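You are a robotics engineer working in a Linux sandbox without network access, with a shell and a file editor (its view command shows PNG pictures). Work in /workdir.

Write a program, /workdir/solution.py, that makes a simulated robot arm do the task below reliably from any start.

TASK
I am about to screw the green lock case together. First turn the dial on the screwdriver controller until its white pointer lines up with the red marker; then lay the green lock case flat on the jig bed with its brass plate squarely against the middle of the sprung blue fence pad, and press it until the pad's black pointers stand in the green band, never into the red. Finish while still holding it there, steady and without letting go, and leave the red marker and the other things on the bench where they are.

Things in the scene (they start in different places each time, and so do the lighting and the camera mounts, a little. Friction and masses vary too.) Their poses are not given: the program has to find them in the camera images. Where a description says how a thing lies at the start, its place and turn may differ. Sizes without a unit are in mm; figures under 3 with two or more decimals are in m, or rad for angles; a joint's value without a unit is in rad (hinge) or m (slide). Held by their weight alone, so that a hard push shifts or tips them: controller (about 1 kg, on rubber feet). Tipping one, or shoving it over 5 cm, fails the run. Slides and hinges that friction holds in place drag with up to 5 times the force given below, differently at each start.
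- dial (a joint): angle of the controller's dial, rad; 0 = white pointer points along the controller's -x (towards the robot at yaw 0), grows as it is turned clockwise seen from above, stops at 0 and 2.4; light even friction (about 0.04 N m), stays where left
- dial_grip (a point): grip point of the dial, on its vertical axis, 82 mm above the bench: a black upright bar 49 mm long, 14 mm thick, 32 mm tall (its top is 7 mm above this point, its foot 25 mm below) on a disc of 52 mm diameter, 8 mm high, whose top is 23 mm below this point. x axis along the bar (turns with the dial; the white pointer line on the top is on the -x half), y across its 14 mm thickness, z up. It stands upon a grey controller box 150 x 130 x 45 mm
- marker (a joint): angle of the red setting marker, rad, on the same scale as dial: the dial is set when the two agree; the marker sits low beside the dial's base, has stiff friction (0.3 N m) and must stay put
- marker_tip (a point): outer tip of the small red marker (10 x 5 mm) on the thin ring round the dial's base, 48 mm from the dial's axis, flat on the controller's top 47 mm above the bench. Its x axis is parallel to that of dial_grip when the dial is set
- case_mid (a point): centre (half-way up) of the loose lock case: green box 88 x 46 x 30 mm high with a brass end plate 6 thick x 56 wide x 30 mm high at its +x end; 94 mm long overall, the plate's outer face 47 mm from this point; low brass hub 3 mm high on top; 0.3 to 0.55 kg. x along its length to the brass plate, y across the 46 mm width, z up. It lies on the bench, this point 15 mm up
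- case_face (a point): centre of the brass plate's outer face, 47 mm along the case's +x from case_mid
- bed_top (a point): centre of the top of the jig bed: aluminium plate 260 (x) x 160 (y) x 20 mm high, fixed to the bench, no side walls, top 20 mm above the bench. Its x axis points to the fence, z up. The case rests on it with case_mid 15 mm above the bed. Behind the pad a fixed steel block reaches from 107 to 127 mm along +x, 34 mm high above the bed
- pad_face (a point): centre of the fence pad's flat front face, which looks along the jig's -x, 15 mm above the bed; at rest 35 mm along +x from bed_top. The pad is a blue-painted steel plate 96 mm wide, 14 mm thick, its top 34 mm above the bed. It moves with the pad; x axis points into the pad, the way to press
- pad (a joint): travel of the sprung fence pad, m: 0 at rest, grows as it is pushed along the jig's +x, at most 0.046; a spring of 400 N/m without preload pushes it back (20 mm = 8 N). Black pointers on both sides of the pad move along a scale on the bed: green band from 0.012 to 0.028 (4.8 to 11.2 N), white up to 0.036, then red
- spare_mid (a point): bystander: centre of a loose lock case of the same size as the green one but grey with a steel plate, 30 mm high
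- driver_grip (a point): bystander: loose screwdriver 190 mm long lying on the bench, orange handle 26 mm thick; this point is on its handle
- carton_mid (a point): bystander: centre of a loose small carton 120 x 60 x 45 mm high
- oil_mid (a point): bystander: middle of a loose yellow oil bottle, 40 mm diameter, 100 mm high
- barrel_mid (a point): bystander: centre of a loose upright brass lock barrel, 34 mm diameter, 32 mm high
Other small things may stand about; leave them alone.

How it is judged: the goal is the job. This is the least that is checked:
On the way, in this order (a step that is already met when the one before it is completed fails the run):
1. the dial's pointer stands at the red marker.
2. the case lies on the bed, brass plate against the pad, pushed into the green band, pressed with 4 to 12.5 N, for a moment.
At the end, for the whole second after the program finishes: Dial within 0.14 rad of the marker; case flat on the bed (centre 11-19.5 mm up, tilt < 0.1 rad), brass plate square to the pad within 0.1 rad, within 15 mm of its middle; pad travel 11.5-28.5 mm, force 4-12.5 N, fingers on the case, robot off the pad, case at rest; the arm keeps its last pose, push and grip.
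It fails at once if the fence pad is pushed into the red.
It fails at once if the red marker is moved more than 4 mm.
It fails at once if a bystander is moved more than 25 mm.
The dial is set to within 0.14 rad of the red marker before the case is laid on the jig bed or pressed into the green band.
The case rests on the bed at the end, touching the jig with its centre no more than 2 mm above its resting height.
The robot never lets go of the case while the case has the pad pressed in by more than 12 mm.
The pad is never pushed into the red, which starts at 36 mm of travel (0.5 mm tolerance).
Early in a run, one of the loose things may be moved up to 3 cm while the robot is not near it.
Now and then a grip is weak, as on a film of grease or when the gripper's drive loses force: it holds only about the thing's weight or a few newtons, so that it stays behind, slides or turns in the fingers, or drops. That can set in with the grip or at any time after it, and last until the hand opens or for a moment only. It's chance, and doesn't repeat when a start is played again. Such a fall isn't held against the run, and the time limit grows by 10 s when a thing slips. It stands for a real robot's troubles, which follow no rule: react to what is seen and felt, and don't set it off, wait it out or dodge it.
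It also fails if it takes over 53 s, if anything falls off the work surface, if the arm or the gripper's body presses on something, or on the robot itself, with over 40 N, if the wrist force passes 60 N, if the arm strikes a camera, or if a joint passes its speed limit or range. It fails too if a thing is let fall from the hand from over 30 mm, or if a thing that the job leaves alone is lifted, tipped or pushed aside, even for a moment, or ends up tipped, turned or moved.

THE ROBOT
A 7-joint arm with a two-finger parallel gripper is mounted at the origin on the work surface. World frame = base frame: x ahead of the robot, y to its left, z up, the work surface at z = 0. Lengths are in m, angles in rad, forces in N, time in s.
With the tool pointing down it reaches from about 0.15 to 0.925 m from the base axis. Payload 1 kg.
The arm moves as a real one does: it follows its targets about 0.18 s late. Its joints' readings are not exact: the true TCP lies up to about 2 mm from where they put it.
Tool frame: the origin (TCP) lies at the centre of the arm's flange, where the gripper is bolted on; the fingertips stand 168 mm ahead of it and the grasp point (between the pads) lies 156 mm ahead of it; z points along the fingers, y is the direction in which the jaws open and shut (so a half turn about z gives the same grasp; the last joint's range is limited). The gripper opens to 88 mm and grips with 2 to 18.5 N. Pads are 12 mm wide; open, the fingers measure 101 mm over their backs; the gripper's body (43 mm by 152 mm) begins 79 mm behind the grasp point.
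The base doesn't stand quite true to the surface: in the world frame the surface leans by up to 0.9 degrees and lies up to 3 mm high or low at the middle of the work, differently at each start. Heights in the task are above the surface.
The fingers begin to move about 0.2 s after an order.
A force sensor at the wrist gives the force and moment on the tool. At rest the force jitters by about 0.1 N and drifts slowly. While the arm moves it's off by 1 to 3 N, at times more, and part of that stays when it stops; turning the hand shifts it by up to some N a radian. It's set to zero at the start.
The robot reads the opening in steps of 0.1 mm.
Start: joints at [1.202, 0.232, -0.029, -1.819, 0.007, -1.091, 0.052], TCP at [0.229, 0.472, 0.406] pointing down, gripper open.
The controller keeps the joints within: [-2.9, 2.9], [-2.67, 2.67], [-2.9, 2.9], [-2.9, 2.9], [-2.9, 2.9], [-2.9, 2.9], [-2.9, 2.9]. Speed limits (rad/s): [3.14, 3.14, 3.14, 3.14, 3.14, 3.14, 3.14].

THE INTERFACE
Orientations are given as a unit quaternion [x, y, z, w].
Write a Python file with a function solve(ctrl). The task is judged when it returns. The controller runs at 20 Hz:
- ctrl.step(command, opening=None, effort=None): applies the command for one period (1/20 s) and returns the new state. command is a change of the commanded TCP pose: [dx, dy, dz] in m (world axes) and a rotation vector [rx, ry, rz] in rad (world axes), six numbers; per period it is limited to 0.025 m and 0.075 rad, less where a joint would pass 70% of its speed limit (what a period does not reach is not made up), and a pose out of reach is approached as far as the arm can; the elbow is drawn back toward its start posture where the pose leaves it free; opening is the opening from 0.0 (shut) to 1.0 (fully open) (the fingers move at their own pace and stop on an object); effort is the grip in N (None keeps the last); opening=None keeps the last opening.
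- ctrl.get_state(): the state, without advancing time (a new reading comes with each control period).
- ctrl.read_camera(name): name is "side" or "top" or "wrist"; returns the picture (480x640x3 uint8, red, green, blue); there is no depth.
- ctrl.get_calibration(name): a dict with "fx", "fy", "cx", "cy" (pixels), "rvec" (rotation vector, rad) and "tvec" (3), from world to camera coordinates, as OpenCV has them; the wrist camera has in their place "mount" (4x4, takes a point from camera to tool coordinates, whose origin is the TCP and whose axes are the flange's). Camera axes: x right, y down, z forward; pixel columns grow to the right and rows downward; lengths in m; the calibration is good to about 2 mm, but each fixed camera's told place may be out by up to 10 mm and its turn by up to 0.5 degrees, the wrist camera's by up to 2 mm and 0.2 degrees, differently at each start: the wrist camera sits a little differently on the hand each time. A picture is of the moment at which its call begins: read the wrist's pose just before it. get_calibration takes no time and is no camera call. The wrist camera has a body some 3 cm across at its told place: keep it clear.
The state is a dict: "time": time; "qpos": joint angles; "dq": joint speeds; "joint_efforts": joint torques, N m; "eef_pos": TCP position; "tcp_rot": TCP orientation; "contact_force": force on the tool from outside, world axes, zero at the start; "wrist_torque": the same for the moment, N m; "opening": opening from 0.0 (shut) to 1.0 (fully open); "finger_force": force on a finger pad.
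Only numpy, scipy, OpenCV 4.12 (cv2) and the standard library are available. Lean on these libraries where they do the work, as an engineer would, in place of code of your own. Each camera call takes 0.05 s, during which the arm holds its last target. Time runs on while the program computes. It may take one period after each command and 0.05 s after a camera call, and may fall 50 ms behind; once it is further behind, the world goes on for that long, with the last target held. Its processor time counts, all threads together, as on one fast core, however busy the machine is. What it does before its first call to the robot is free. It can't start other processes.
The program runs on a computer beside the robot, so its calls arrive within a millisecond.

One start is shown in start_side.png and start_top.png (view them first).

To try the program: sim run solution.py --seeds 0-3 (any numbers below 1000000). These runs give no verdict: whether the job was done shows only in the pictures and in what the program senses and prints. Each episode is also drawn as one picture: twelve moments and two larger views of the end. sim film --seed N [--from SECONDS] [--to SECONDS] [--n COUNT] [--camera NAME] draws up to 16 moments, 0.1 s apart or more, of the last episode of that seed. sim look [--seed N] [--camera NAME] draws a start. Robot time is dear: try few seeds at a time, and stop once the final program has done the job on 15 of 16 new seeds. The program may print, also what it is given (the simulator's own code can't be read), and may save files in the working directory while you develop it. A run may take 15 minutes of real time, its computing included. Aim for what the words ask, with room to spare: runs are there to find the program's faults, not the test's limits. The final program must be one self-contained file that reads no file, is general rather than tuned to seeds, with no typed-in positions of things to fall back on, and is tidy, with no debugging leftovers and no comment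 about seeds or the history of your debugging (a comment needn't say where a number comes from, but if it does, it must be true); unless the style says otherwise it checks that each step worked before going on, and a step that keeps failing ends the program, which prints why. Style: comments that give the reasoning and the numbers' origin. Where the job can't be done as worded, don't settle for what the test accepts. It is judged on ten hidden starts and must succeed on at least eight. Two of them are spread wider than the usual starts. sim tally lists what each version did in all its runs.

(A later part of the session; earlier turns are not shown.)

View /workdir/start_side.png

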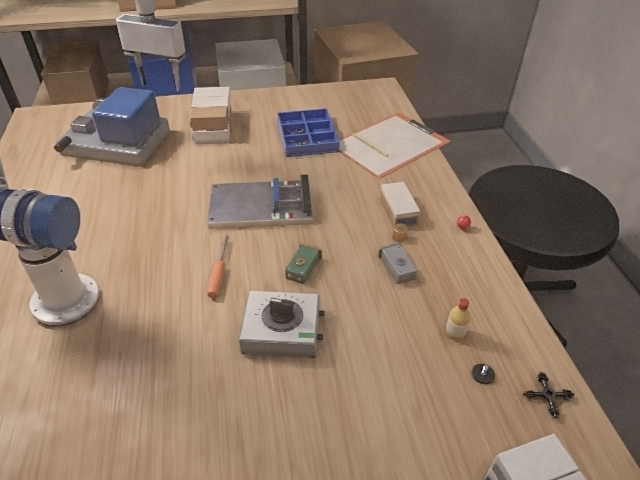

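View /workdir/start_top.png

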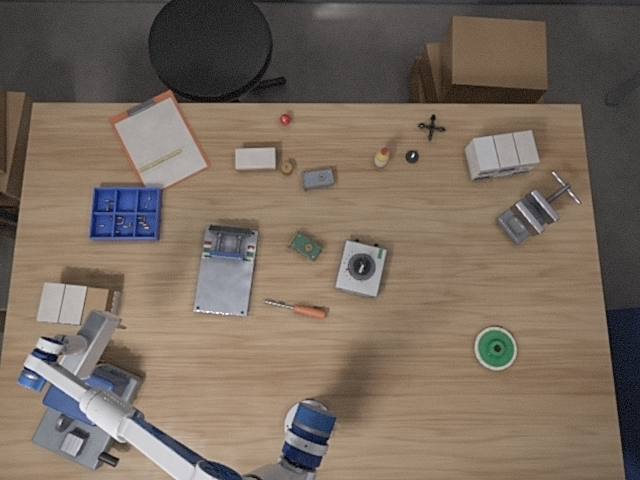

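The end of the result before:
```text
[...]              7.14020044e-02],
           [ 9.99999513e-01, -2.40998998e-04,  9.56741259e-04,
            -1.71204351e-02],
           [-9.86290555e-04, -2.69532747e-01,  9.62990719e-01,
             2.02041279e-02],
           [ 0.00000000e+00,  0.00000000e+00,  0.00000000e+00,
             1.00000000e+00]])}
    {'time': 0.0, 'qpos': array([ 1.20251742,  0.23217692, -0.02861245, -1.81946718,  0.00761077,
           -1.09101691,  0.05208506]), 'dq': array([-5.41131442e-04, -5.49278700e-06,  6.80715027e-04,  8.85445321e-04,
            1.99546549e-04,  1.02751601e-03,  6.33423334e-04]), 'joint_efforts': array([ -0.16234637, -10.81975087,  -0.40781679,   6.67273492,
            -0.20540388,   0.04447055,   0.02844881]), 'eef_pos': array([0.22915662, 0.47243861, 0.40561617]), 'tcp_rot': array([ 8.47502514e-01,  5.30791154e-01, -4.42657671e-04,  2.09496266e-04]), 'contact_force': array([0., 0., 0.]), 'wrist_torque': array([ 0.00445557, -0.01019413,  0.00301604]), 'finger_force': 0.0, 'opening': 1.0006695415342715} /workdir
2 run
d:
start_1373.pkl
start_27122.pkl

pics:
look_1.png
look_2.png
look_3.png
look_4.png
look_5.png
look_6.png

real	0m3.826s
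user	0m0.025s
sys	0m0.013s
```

```bash
cd /workdir; for s in $(seq 4 27); do p=$(sim look --seed $s --camera top | awk '{print $2}'); cp $p d/top_$s.png; done; for s in 0 1 2 3; do cp pics/look_$((s+1)).png d/top_$s.png; done; python3 -c "
import cv2,numpy as np
im=[cv2.imread(f'd/top_{i}.png')[90:350,130:490] for i in range(4,28)]
cv2.imwrite('m.png',np.vstack([np.hstack(im[i:i+4]) for i in range(0,24,4)]))"
```

View /workdir/m.png

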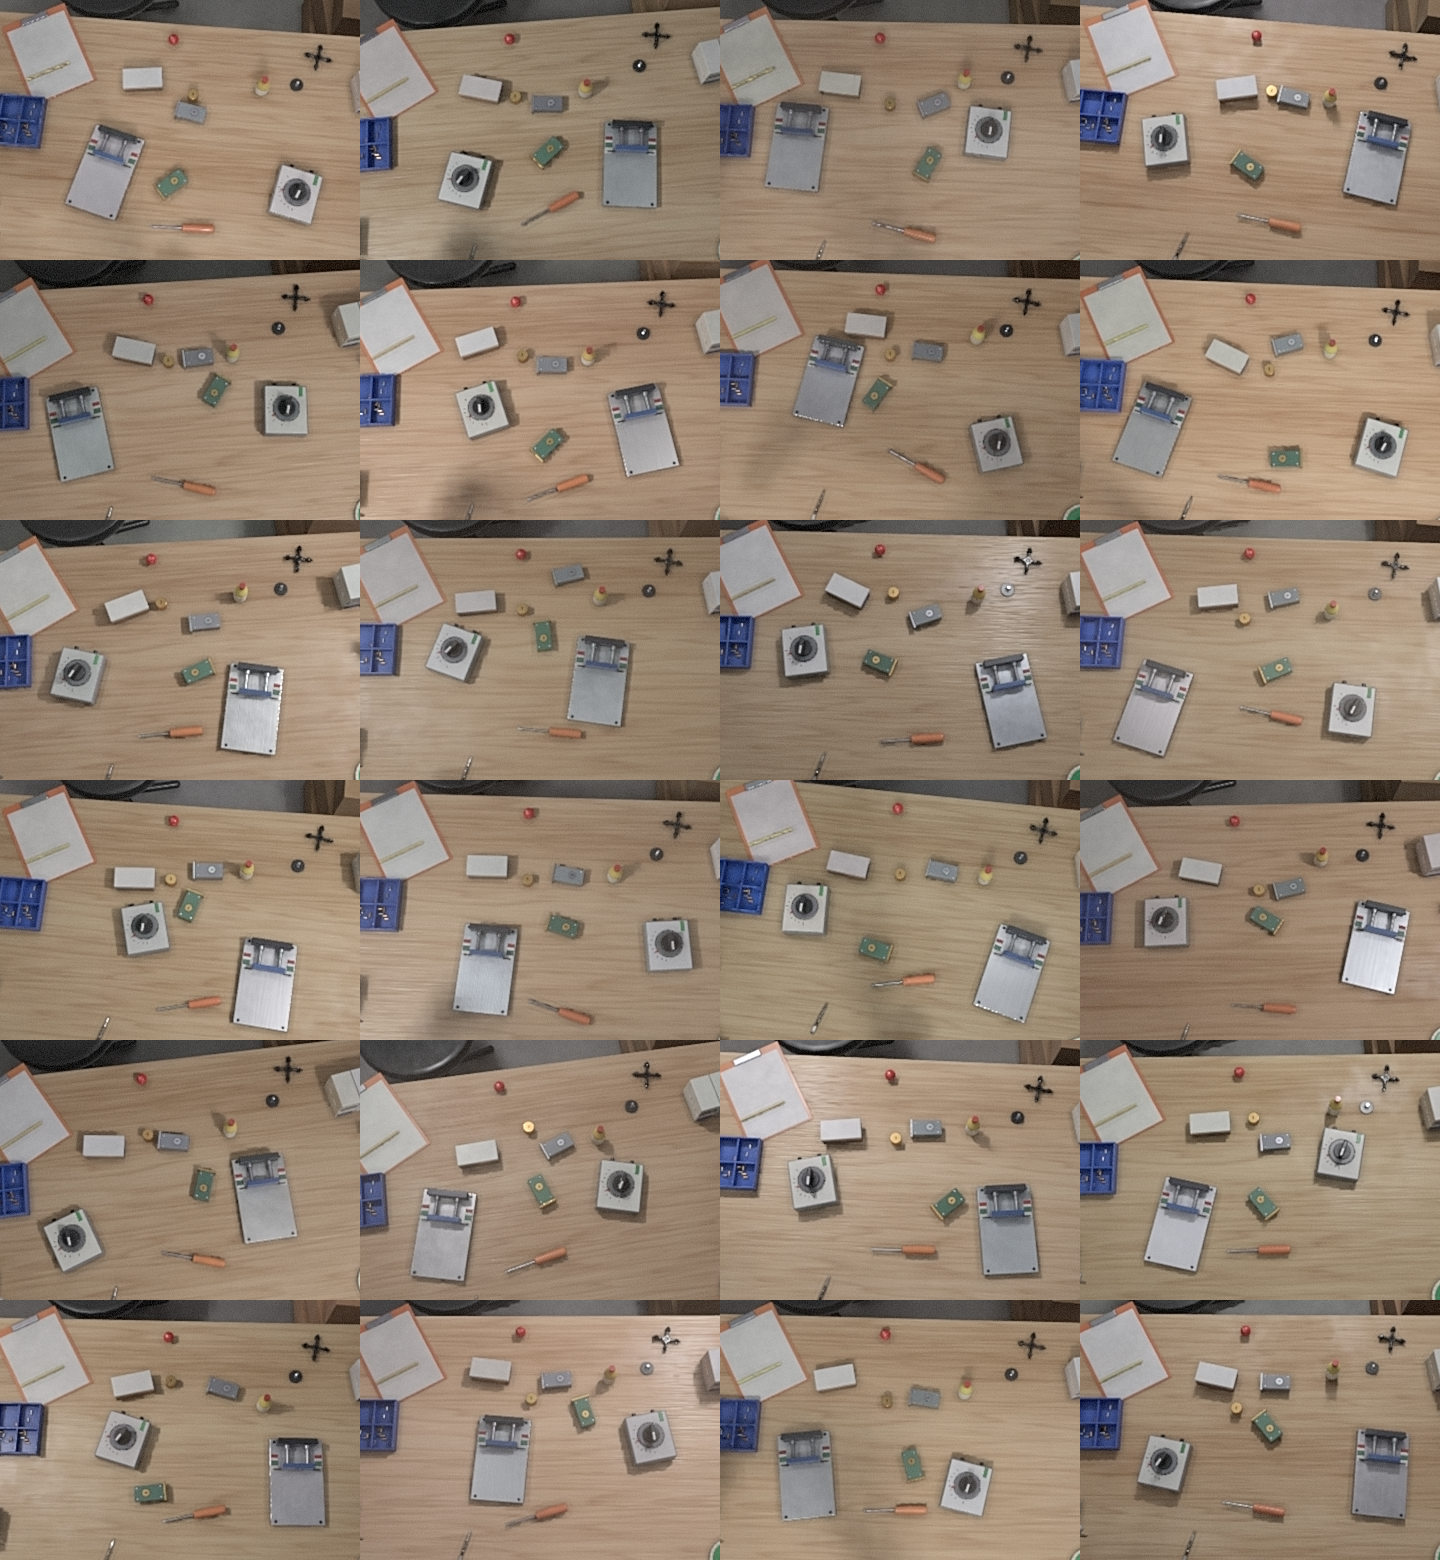

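```bash
cd /workdir; cat > t1.py <<'E'
import cv2,numpy as np,pickle
d=pickle.load(open('d/start_27122.pkl','rb'))
im,c=d['top']
K=np.array([[c['fx'],0,c['cx']],[0,c['fy'],c['cy']],[0,0,1]]);R=cv2.Rodrigues(c['rvec'])[0];t=c['tvec']
print(-R.T@t, -cv2.Rodrigues(d['side'][1]['rvec'])[0].T@d['side'][1]['tvec'])
P=K@np.c_[R,t]
r=.0007
A=np.array([[0,-r,.85],[-r,0,.45],[0,0,.03],[0,0,1]])
o=cv2.warpPerspective(im,P@A,(1300,800),flags=cv2.INTER_CUBIC|cv2.WARP_INVERSE_MAP)
cv2.imwrite('m.png',o[...,::-1])
E
python3 t1.py
```

View /workdir/m.png

```text
[ 0.24718764 -0.04871163  1.43111661] [ 0.4167969  -0.85282693  0.86652588]
```

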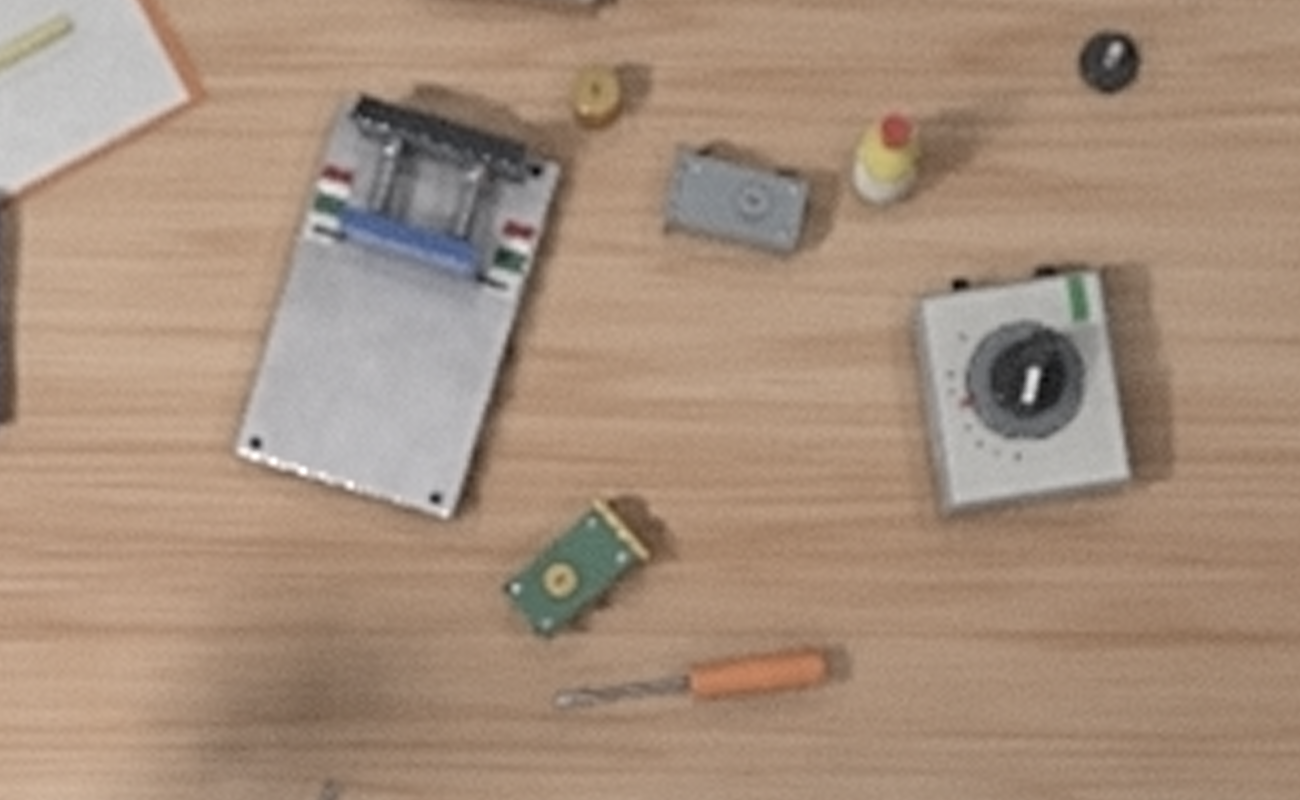

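```bash
cd /workdir; cat > base.py <<'E'
import cv2
import numpy as np
from scipy.spatial.transform import Rotation
cv2.setNumThreads(1)
DT=0.05
GRASP=0.156
def wrap(a): return (a+np.pi)%(2*np.pi)-np.pi
def rot2(a): return np.array([[np.cos(a),-np.sin(a)],[np.sin(a),np.cos(a)]])
class View:
    def __init__(s,image,c,state=None):
        s.image=image
        K=np.array([[c['fx'],0,c['cx']],[0,c['fy'],c['cy']],[0,0,1]])
        if 'mount' in c:
            T=np.eye(4);T[:3,:3]=Rotation.from_quat(state['tcp_rot']).as_matrix();T[:3,3]=state['eef_pos']
            E=np.linalg.inv(T@c['mount'])[:3]
        else: E=np.c_[cv2.Rodrigues(np.asarray(c['rvec']))[0],c['tvec']]
        s.P=K@E; s.eye=-E[:,:3].T@E[:,3]
    def plan(s,origin,z,res,size,yaw=0):
        A=np.zeros((4,3));A[:2,:2]=rot2(yaw)*res;A[:,2]=[*origin,z,1]
        return cv2.warpPerspective(s.image,s.P@A,size,flags=cv2.INTER_LINEAR|cv2.WARP_INVERSE_MAP,borderMode=cv2.BORDER_REPLICATE)
def feats(rgb):
    r,g,b=cv2.split(np.log(rgb.astype(np.float32)+30))
    return cv2.merge([0.35*g,r-g,g-b])
def box(x0,x1,y0,y1): return np.array([[x0,y0],[x1,y0],[x1,y1],[x0,y1]])*1e-3
def disc(x,y,r):
    a=np.linspace(0,2*np.pi,24,endpoint=False); return np.c_[x+r*np.cos(a),y+r*np.sin(a)]*1e-3
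SK={'jig':(0.025,[(box(-130,130,-80,80),(165,165,170)),(box(35,53,-48,48),(80,105,165)),(box(107,131,-60,60),(65,65,68))]),
'ctl':(0.045,[(box(-75,75,-65,65),(185,185,182)),(disc(0,0,40),(100,100,103)),(disc(0,0,26),(45,45,45))]),
'case':(0.03,[(box(-47,41,-23,23),(75,120,90)),(box(41,47,-28,28),(200,170,100)),(disc(-12,0,10),(200,170,100))])}
def search(view,name,lo=(0.1,-0.7),size=(200,350),res=0.004):
    z,parts=SK[name]
    o=view.plan(lo,z,res,size); F=feats(o); wood=np.median(o.reshape(-1,3),axis=0)
    best=(-1,)
    for yaw in np.arange(-np.pi,np.pi,np.pi/12):
        ps=[p@rot2(yaw).T/res for p,_ in parts]
        h=np.ceil(np.abs(np.vstack(ps)).max(0)+3).astype(int)
        T=np.full((2*h[1]+1,2*h[0]+1,3),wood,np.uint8)
        for p,(_,c) in zip(ps,parts): cv2.fillPoly(T,[np.int32((p+h)*16)],c,cv2.LINE_AA,4)
        _,m,_,at=cv2.minMaxLoc(cv2.matchTemplate(F,feats(T),cv2.TM_CCOEFF_NORMED))
        if m>best[0]: best=(m,np.array(lo)+(np.array(at)+h)*res,yaw)
    return best
def down(yaw): return Rotation.from_euler('z',yaw)*Rotation.from_euler('x',np.pi)
E
cat > t2.py <<'E'
from base import *
import pickle,time
d=pickle.load(open('d/start_27122.pkl','rb'));c=d['top'][1]
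ims=[]
for s in range(28):
    im=cv2.imread(f'd/top_{s}.png');v=View(im[...,::-1].copy(),c);t=time.time();out=[]
    for n in SK:
        m,p,y=search(v,n);out.append(f'{n} {m:.2f} {p.round(2)} {y:5.2f}')
        a=v.P@[*p,.03,1];b=v.P@[*(p+rot2(y)[:,0]*.07),.03,1]
        cv2.arrowedLine(im,np.int32(a[:2]/a[2]),np.int32(b[:2]/b[2]),(0,0,255),1)
    print(s,*out,round(time.time()-t,2));ims.append(im[120:340,130:490])
cv2.imwrite('m.png',np.vstack([np.hstack(ims[i:i+4]) for i in range(0,28,4)]))
E
python3 t2.py
```

View /workdir/m.png

```text
0 jig 0.86 [0.64 0.17] -0.26 ctl 0.81 [ 0.58 -0.26]  0.26 case 0.79 [0.45 0.05] -0.79 0.82
1 jig 0.87 [ 0.6  -0.26]  0.26 ctl 0.78 [0.59 0.19] -0.26 case 0.79 [ 0.62 -0.  ] -1.57 0.81
2 jig 0.79 [0.58 0.24] -0.26 ctl 0.81 [ 0.51 -0.24]  2.88 case 0.70 [0.48 0.08]  0.79 0.78
3 jig 0.76 [ 0.55 -0.21]  0.00 ctl 0.73 [0.62 0.29] -0.26 case 0.73 [0.5  0.05]  1.31 0.79
4 jig 0.85 [0.51 0.22] -0.26 ctl 0.80 [ 0.42 -0.33]  2.88 case 0.80 [0.46 0.03]  2.09 0.75
5 jig 0.77 [ 0.52 -0.27]  0.00 ctl 0.74 [0.48 0.22]  2.88 case 0.76 [ 0.56 -0.02]  2.36 0.78
6 jig 0.77 [0.59 0.32] -0.26 ctl 0.79 [ 0.61 -0.26] -0.26 case 0.77 [ 0.52 -0.08]  2.62 0.84
7 jig 0.84 [ 0.54 -0.35] -0.26 ctl 0.78 [0.6  0.29]  0.26 case 0.69 [0.52 0.04]  1.05 0.83
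8 jig 0.83 [0.51 0.3 ]  0.26 ctl 0.75 [ 0.56 -0.31]  0.00 case 0.75 [ 0.63 -0.11] -0.52 0.82
9 jig 0.82 [ 0.5 -0.3]  0.26 ctl 0.79 [0.58 0.18]  0.26 case 0.80 [ 0.46 -0.02]  2.36 0.79
10 jig 0.81 [0.67 0.22] -0.26 ctl 0.77 [ 0.46 -0.28] -2.88 case 0.73 [0.62 0.07] -0.52 0.79
11 jig 0.63 [0.52 0.3 ] -0.26 ctl 0.79 [ 0.44 -0.35]  2.88 case 0.78 [ 0.42 -0.08] -1.57 0.74
12 jig 0.76 [ 0.45 -0.21] -0.26 ctl 0.79 [0.56 0.31]  2.88 case 0.77 [ 0.56 -0.06] -1.31 0.76
13 jig 0.81 [ 0.53 -0.17] -0.26 ctl 0.77 [0.63 0.26] -0.52 case 0.77 [ 0.68 -0.01]  0.00 0.78
14 jig 0.73 [ 0.47 -0.33]  0.26 ctl 0.76 [0.64 0.29]  0.00 case 0.64 [0.59 0.06] -2.09 0.8
15 jig 0.72 [0.46 0.32] -0.26 ctl 0.69 [ 0.44 -0.26] -0.26 case 0.72 [ 0.57 -0.04]  1.83 0.8
16 jig 0.81 [ 0.4  -0.24] -0.26 ctl 0.79 [0.58 0.11]  0.26 case 0.74 [ 0.64 -0.03] -0.26 0.8
17 jig 0.76 [0.46 0.17] -0.26 ctl 0.78 [ 0.51 -0.38]  0.00 case 0.73 [ 0.58 -0.06]  1.31 0.82
18 jig 0.84 [ 0.44 -0.32] -0.52 ctl 0.78 [0.64 0.29]  2.88 case 0.79 [0.51 0.08] -1.83 0.81
19 jig 0.81 [ 0.51 -0.34] -0.26 ctl 0.79 [0.6  0.28]  0.00 case 0.74 [ 0.6  -0.02] -2.09 0.81
20 jig 0.77 [ 0.54 -0.25]  0.26 ctl 0.80 [0.42 0.32] -2.62 case 0.72 [ 0.58 -0.07] -0.26 0.8
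21 jig 0.75 [0.44 0.29] -0.26 ctl 0.77 [ 0.57 -0.24]  2.88 case 0.74 [0.56 0.  ] -2.62 0.82
22 jig 0.79 [ 0.44 -0.31]  0.00 ctl 0.73 [0.6  0.27]  0.26 case 0.74 [ 0.52 -0.14]  2.09 0.76
23 jig 0.84 [0.47 0.24] -0.26 ctl 0.67 [ 0.67 -0.25]  2.88 case 0.69 [ 0.52 -0.01] -2.36 0.78
24 jig 0.79 [ 0.46 -0.34]  0.00 ctl 0.75 [0.61 0.17] -0.26 case 0.69 [0.44 0.09] -1.57 0.78
25 jig 0.74 [0.54 0.12] -0.26 ctl 0.69 [ 0.6  -0.33]  0.26 case 0.71 [ 0.69 -0.13]  0.26 0.8
26 jig 0.79 [0.5  0.28]  0.26 ctl 0.80 [ 0.45 -0.19] -0.26 case 0.78 [ 0.52 -0.03] -2.88 0.8
27 jig 0.76 [ 0.49 -0.35] -0.26 ctl 0.80 [0.54 0.29] -0.26 case 0.68 [ 0.64 -0.02]  0.79 0.81
```

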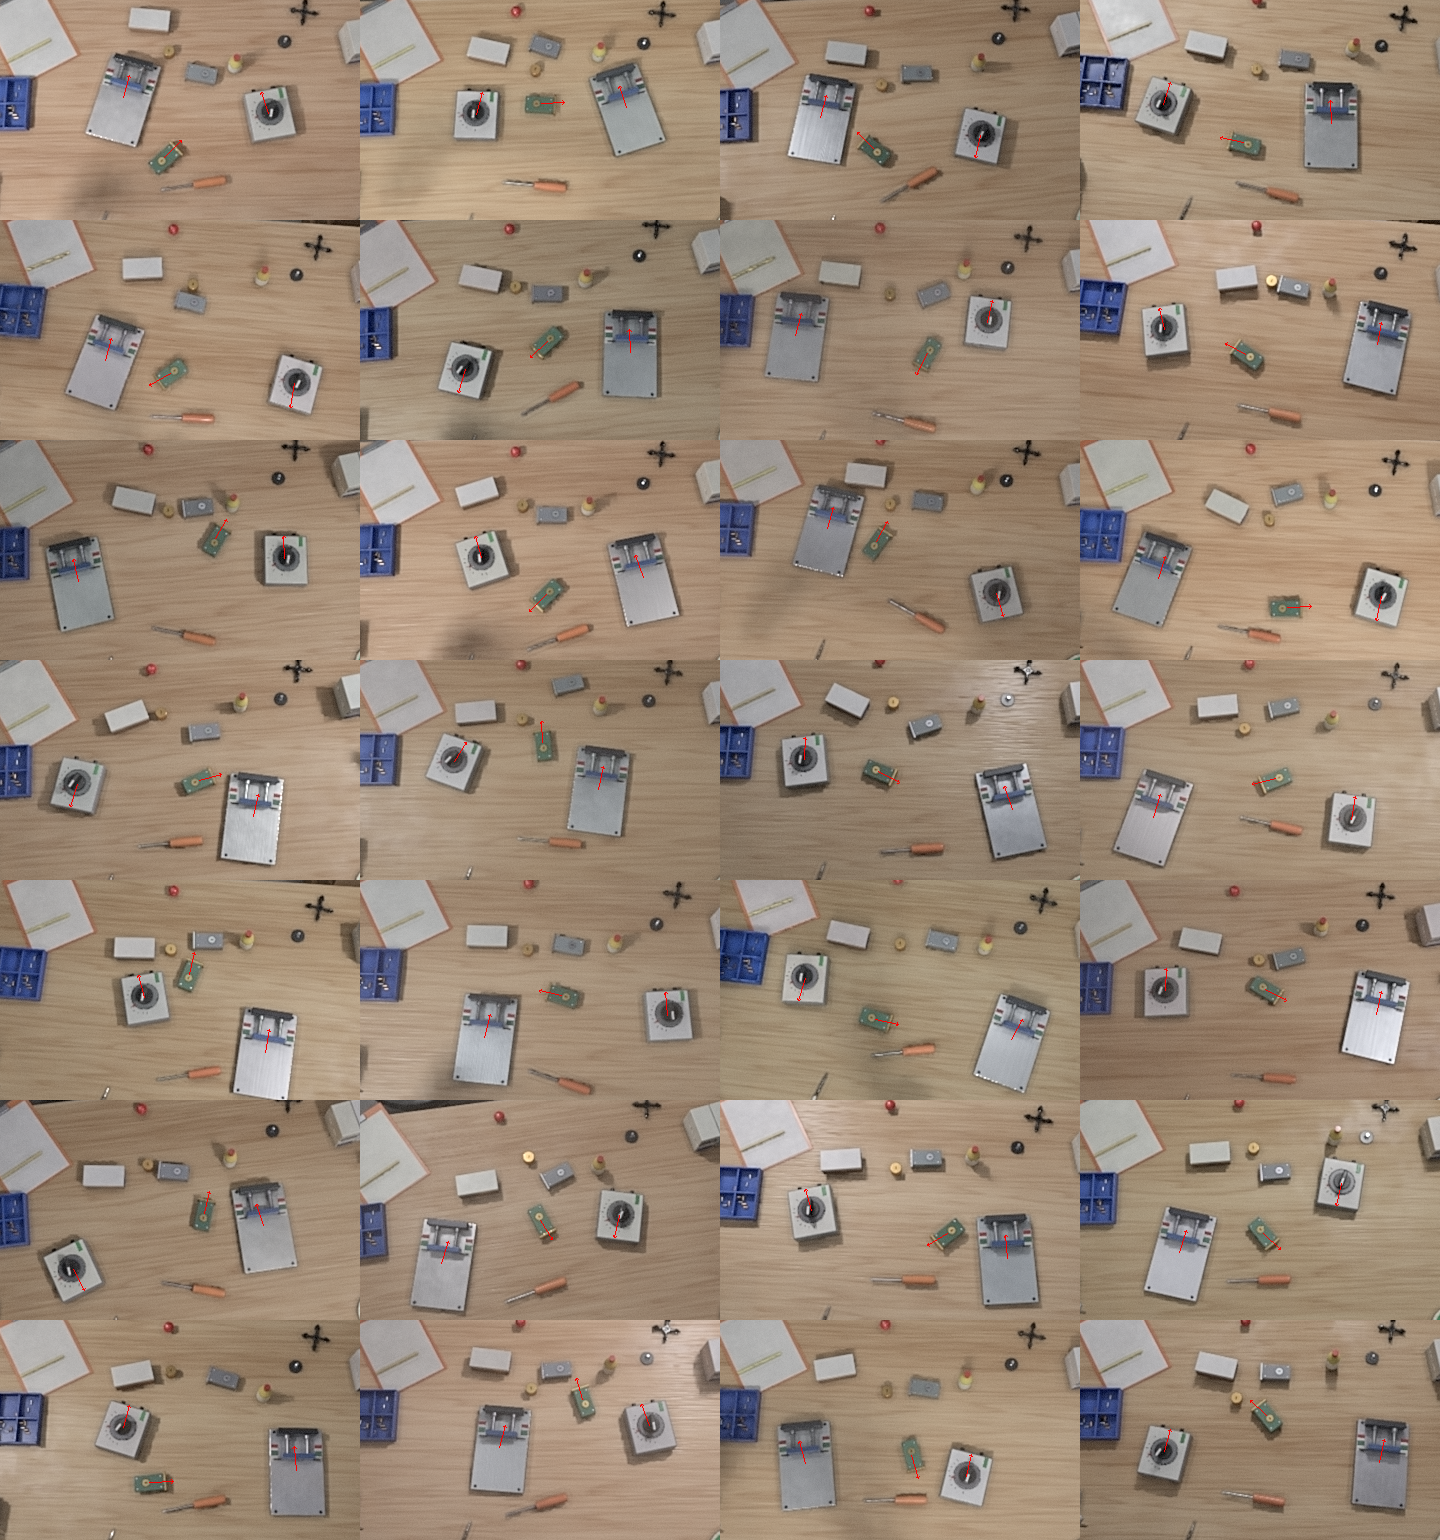

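```bash
cd /workdir; cat base.py > probe1.py; cat >> probe1.py <<'E'
import pickle
def solve(ctrl):
    s=ctrl.get_state(); c=ctrl.get_calibration('top'); v=View(ctrl.read_camera('top'),c)
    f={n:search(v,n) for n in SK}
    cur=dict(p=s['eef_pos'].copy(),R=Rotation.from_quat(s['tcp_rot']),yaw=1.119); log=[];shots=[]
    def go(p,yaw):
        p0,y0=cur['p'].copy(),cur['yaw'];p=np.array(p)
        n=int(max(np.linalg.norm(p-p0)/.4*1.57,abs(yaw-y0)/1.4*1.57,.5)/DT)
        for i in range(1,n+11):
            u=.5-.5*np.cos(np.pi*min(1,i/n));q=p0+u*(p-p0);y=y0+u*(yaw-y0);R=down(y)
            st=ctrl.step(np.r_[q-cur['p'],(R*cur['R'].inv()).as_rotvec()]);cur.update(p=q,R=R,yaw=y);log.append((q,y,st))
    def shot(n):
        st=ctrl.get_state();shots.append((n,ctrl.read_camera('wrist'),ctrl.get_calibration('wrist'),st))
        print(n,round(st['time'],2),((st['eef_pos']-cur['p'])*1e3).round(1),(Rotation.from_quat(st['tcp_rot'])*cur['R'].inv()).as_rotvec().round(3),st['qpos'].round(2),st['contact_force'].round(1))
    for n in sorted(f,key=lambda n:-f[n][1][1]):
        _,p,y=f[n]
        if n=='jig':
            go([*p,.36],y);shot(n);go([*(p-.06*rot2(y)[:,0]),.28],y);shot(n)
        else:
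            go([*p,.33],.6);shot(n);go([*p,.29],-.9);shot(n)
    pickle.dump((f,shots,log),open('/workdir/d/p1_%d.pkl'%int(abs(c['tvec'][0])*1e6),'wb'))
E
time sim run probe1.py --seeds 0-1; sim run probe1.py --seeds 19;  python3 -c "
import cv2,numpy as np,pickle,glob
r=[]
for g in sorted(glob.glob('d/p1_*')):
    f,s,l=pickle.load(open(g,'rb')); s=sorted(s,key=lambda a:a[0]); r.append(np.hstack([s[i][1] for i in (1,3,4)]))
cv2.imwrite('m.png',np.vstack(r)[...,::-1])"
```

View /workdir/m.png

```text
seed 0: ran (13.57 s, 0.53 s of it while the program computed)
  peaks (forces smoothed over 0.04 s; joint_speed as a share of its limit): {'wrist_N': 0.57, 'joint_speed': 0.58}
  printed:
    jig 3.08 [0.4 0.6 0.4] [-0.    -0.001  0.001] [ 0.46  0.55 -0.23 -1.49  0.13 -1.12  0.47] [ 3.1 -3.1 -0.1]
    jig 4.12 [0.3 0.3 0.8] [-0.    -0.001  0.001] [ 0.48  0.53 -0.15 -1.71  0.1  -0.9   0.54] [ 2.7 -3.4 -0. ]
    case 5.62 [0.3 0.4 0.3] [ 0.    -0.001  0.001] [ 0.21  0.2  -0.04 -2.06  0.01 -0.88 -0.44] [ 1.5 -0.6 -0.1]
    case 7.83 [ 0.1 -0.1 -0.2] [-0.001  0.001  0.   ] [ 0.36  0.29 -0.22 -2.07  0.09 -0.79  0.99] [ 2.3 -5.2 -0.2]
    ctl 10.03 [0.1 0.4 0.4] [ 0.001 -0.001  0.001] [-0.43  0.48  0.07 -1.65 -0.03 -1.02 -0.95] [ 1.4 -0.7 -0.2]
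    ctl 12.22 [ 0.3 -0.1  0. ] [-0.001  0.     0.001] [-0.25  0.56 -0.18 -1.64  0.12 -0.95  0.43] [ 2.1 -5.3 -0.1]
seed 1: ran (13.62 s, 0.52 s of it while the program computed)
  peaks (forces smoothed over 0.04 s; joint_speed as a share of its limit): {'wrist_N': 0.65, 'joint_speed': 0.55}
  printed:
    ctl 2.77 [ 0.1  0.6 -0.3] [-0.     0.001  0.001] [ 0.52  0.49 -0.16 -1.65  0.09 -1.01 -0.27] [-1.3 -0.2 -0.1]
    ctl 4.97 [ 0.  -0.   0.2] [-0.001 -0.     0.   ] [ 0.61  0.56 -0.28 -1.66  0.18 -0.94  1.16] [-3.7  1.4  0.1]
    case 7.17 [-0.1 -0.   0.8] [ 0.001 -0.002 -0.   ] [ 0.03  0.43  0.07 -1.72 -0.03 -0.99 -0.49] [-1.1 -0.3 -0.1]
    case 9.37 [ 0.3  0.1 -0. ] [-0.001  0.     0.   ] [ 0.22  0.52 -0.18 -1.71  0.11 -0.92  0.89] [-3.6  1.5  0.2]
    jig 11.22 [0.1 0.4 0.4] [ 0.001 -0.001  0.001] [-0.38  0.44  0.06 -1.63 -0.03 -1.07 -0.58] [-1.8 -0.3  0.1]
    jig 12.27 [0.6 0.1 0.9] [-0.    -0.002  0.001] [-0.41  0.46  0.02 -1.81 -0.01 -0.87 -0.65] [-1.8 -0.2 -0. ]
seed 0 drawn, picture: /workdir/pics/film_4_0.png
seed 1 drawn, picture: /workdir/pics/film_4_1.png
2 run
seed 19: ran (13.66 s, 0.56 s of it while the program computed)
  peaks (forces smoothed over 0.04 s; joint_speed as a share of its limit): {'wrist_N': 0.63, 'joint_speed': 0.54}
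  printed:
    ctl 2.76 [-0.   0.6 -0.4] [-0.     0.     0.001] [ 0.58  0.58 -0.12 -1.5   0.07 -1.07 -0.16] [ 0.4 -0.  -0.4]
    ctl 4.96 [ 0.  -0.1  0.2] [-0.001 -0.     0.   ] [ 0.66  0.64 -0.25 -1.51  0.17 -1.01  1.27] [ 0.2 -0.9 -0. ]
    case 7.16 [-0.6 -0.   0.4] [ 0.001 -0.     0.   ] [-0.02  0.43  0.07 -1.72 -0.04 -0.99 -0.53] [ 0.2  0.1 -0.1]
    case 9.36 [ 0.2  0.  -0. ] [-0.001  0.     0.001] [ 0.17  0.52 -0.18 -1.71  0.11 -0.92  0.85] [-0.  -0.8 -0.3]
    jig 11.26 [0.1 0.6 0.4] [-0.    -0.001  0.001] [-0.5   0.45 -0.04 -1.63  0.02 -1.07 -0.28] [ 0.4 -0.5 -0. ]
    jig 12.31 [ 0.1 -0.6  0.9] [-0.001 -0.001 -0.   ] [-0.52  0.45 -0.04 -1.84  0.02 -0.85 -0.31] [ 0.5 -0.4 -0. ]
seed 19 drawn, picture: /workdir/pics/film_5_19.png
1 run

real	0m20.147s
user	0m0.041s
sys	0m0.010s
```

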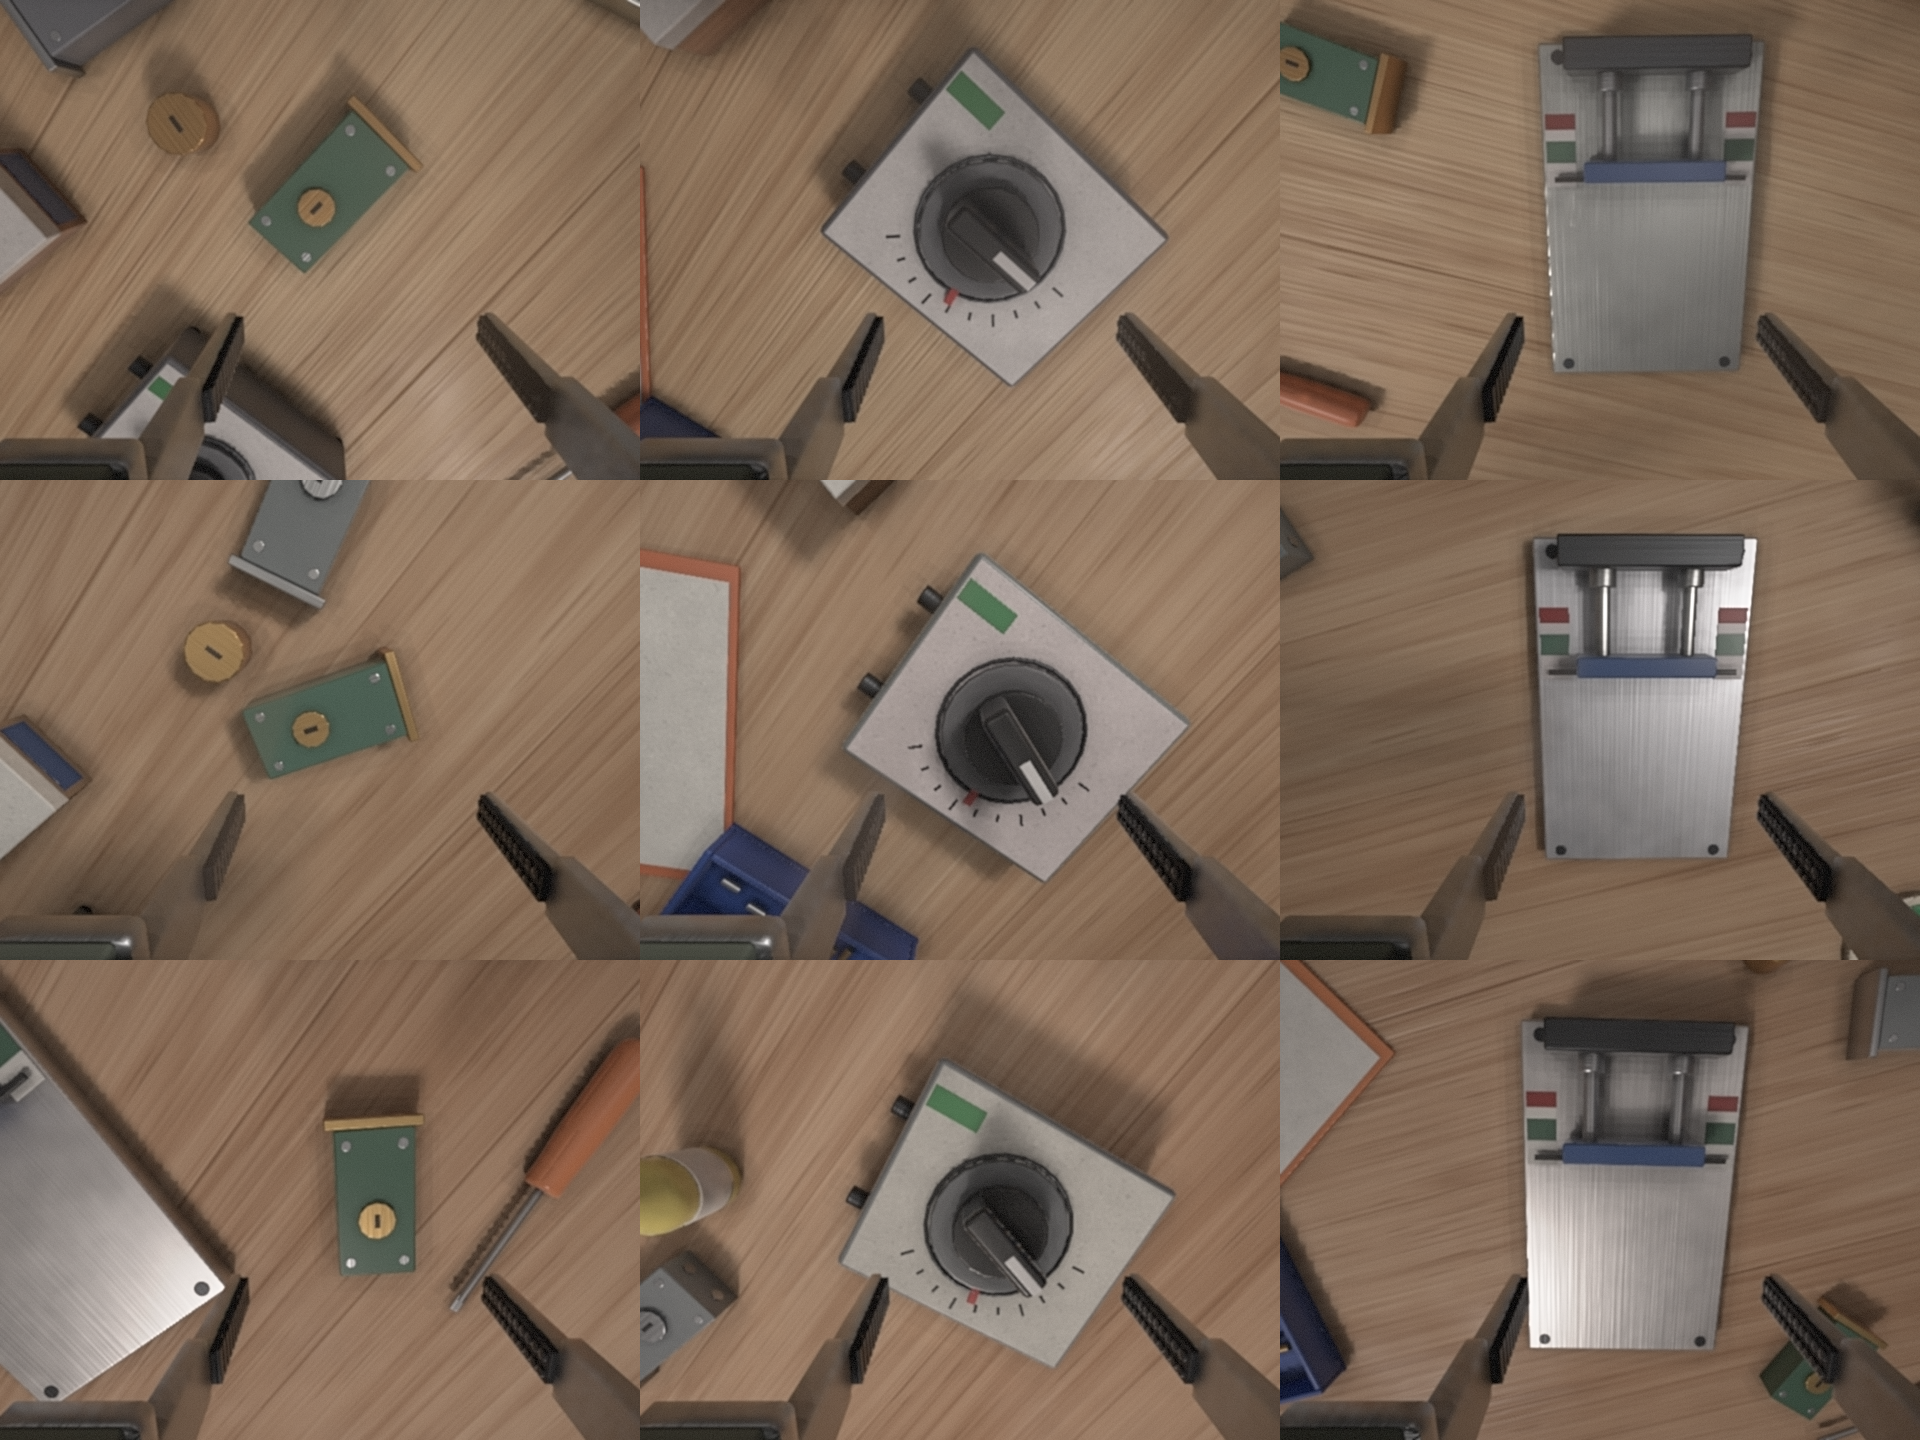

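```bash
cd /workdir; cat > t3.py <<'E'
from base import *
import pickle,glob
r=[]
for g in sorted(glob.glob('d/p1_*'))[::2]:
    f,s,l=pickle.load(open(g,'rb')); s=sorted(s,key=lambda a:a[0]);row=[]
    for i,z,off in ((1,.03,0),(3,.045,0),(5,.02,.05)):
        n,im,c,st=s[i];v=View(im,c,st);_,p,y=f[n]
        o=v.plan(p+rot2(y)@[off-.1,-.1],z,1/3000,(600,600),y)
        for k in range(0,600,30): o[k,:8]=255;o[:8,k]=255
        row.append(o)
    r.append(np.hstack(row))
cv2.imwrite('m.png',np.vstack(r)[...,::-1])
E
python3 t3.py
```

View /workdir/m.png

View /workdir/pics/film_4_0.png

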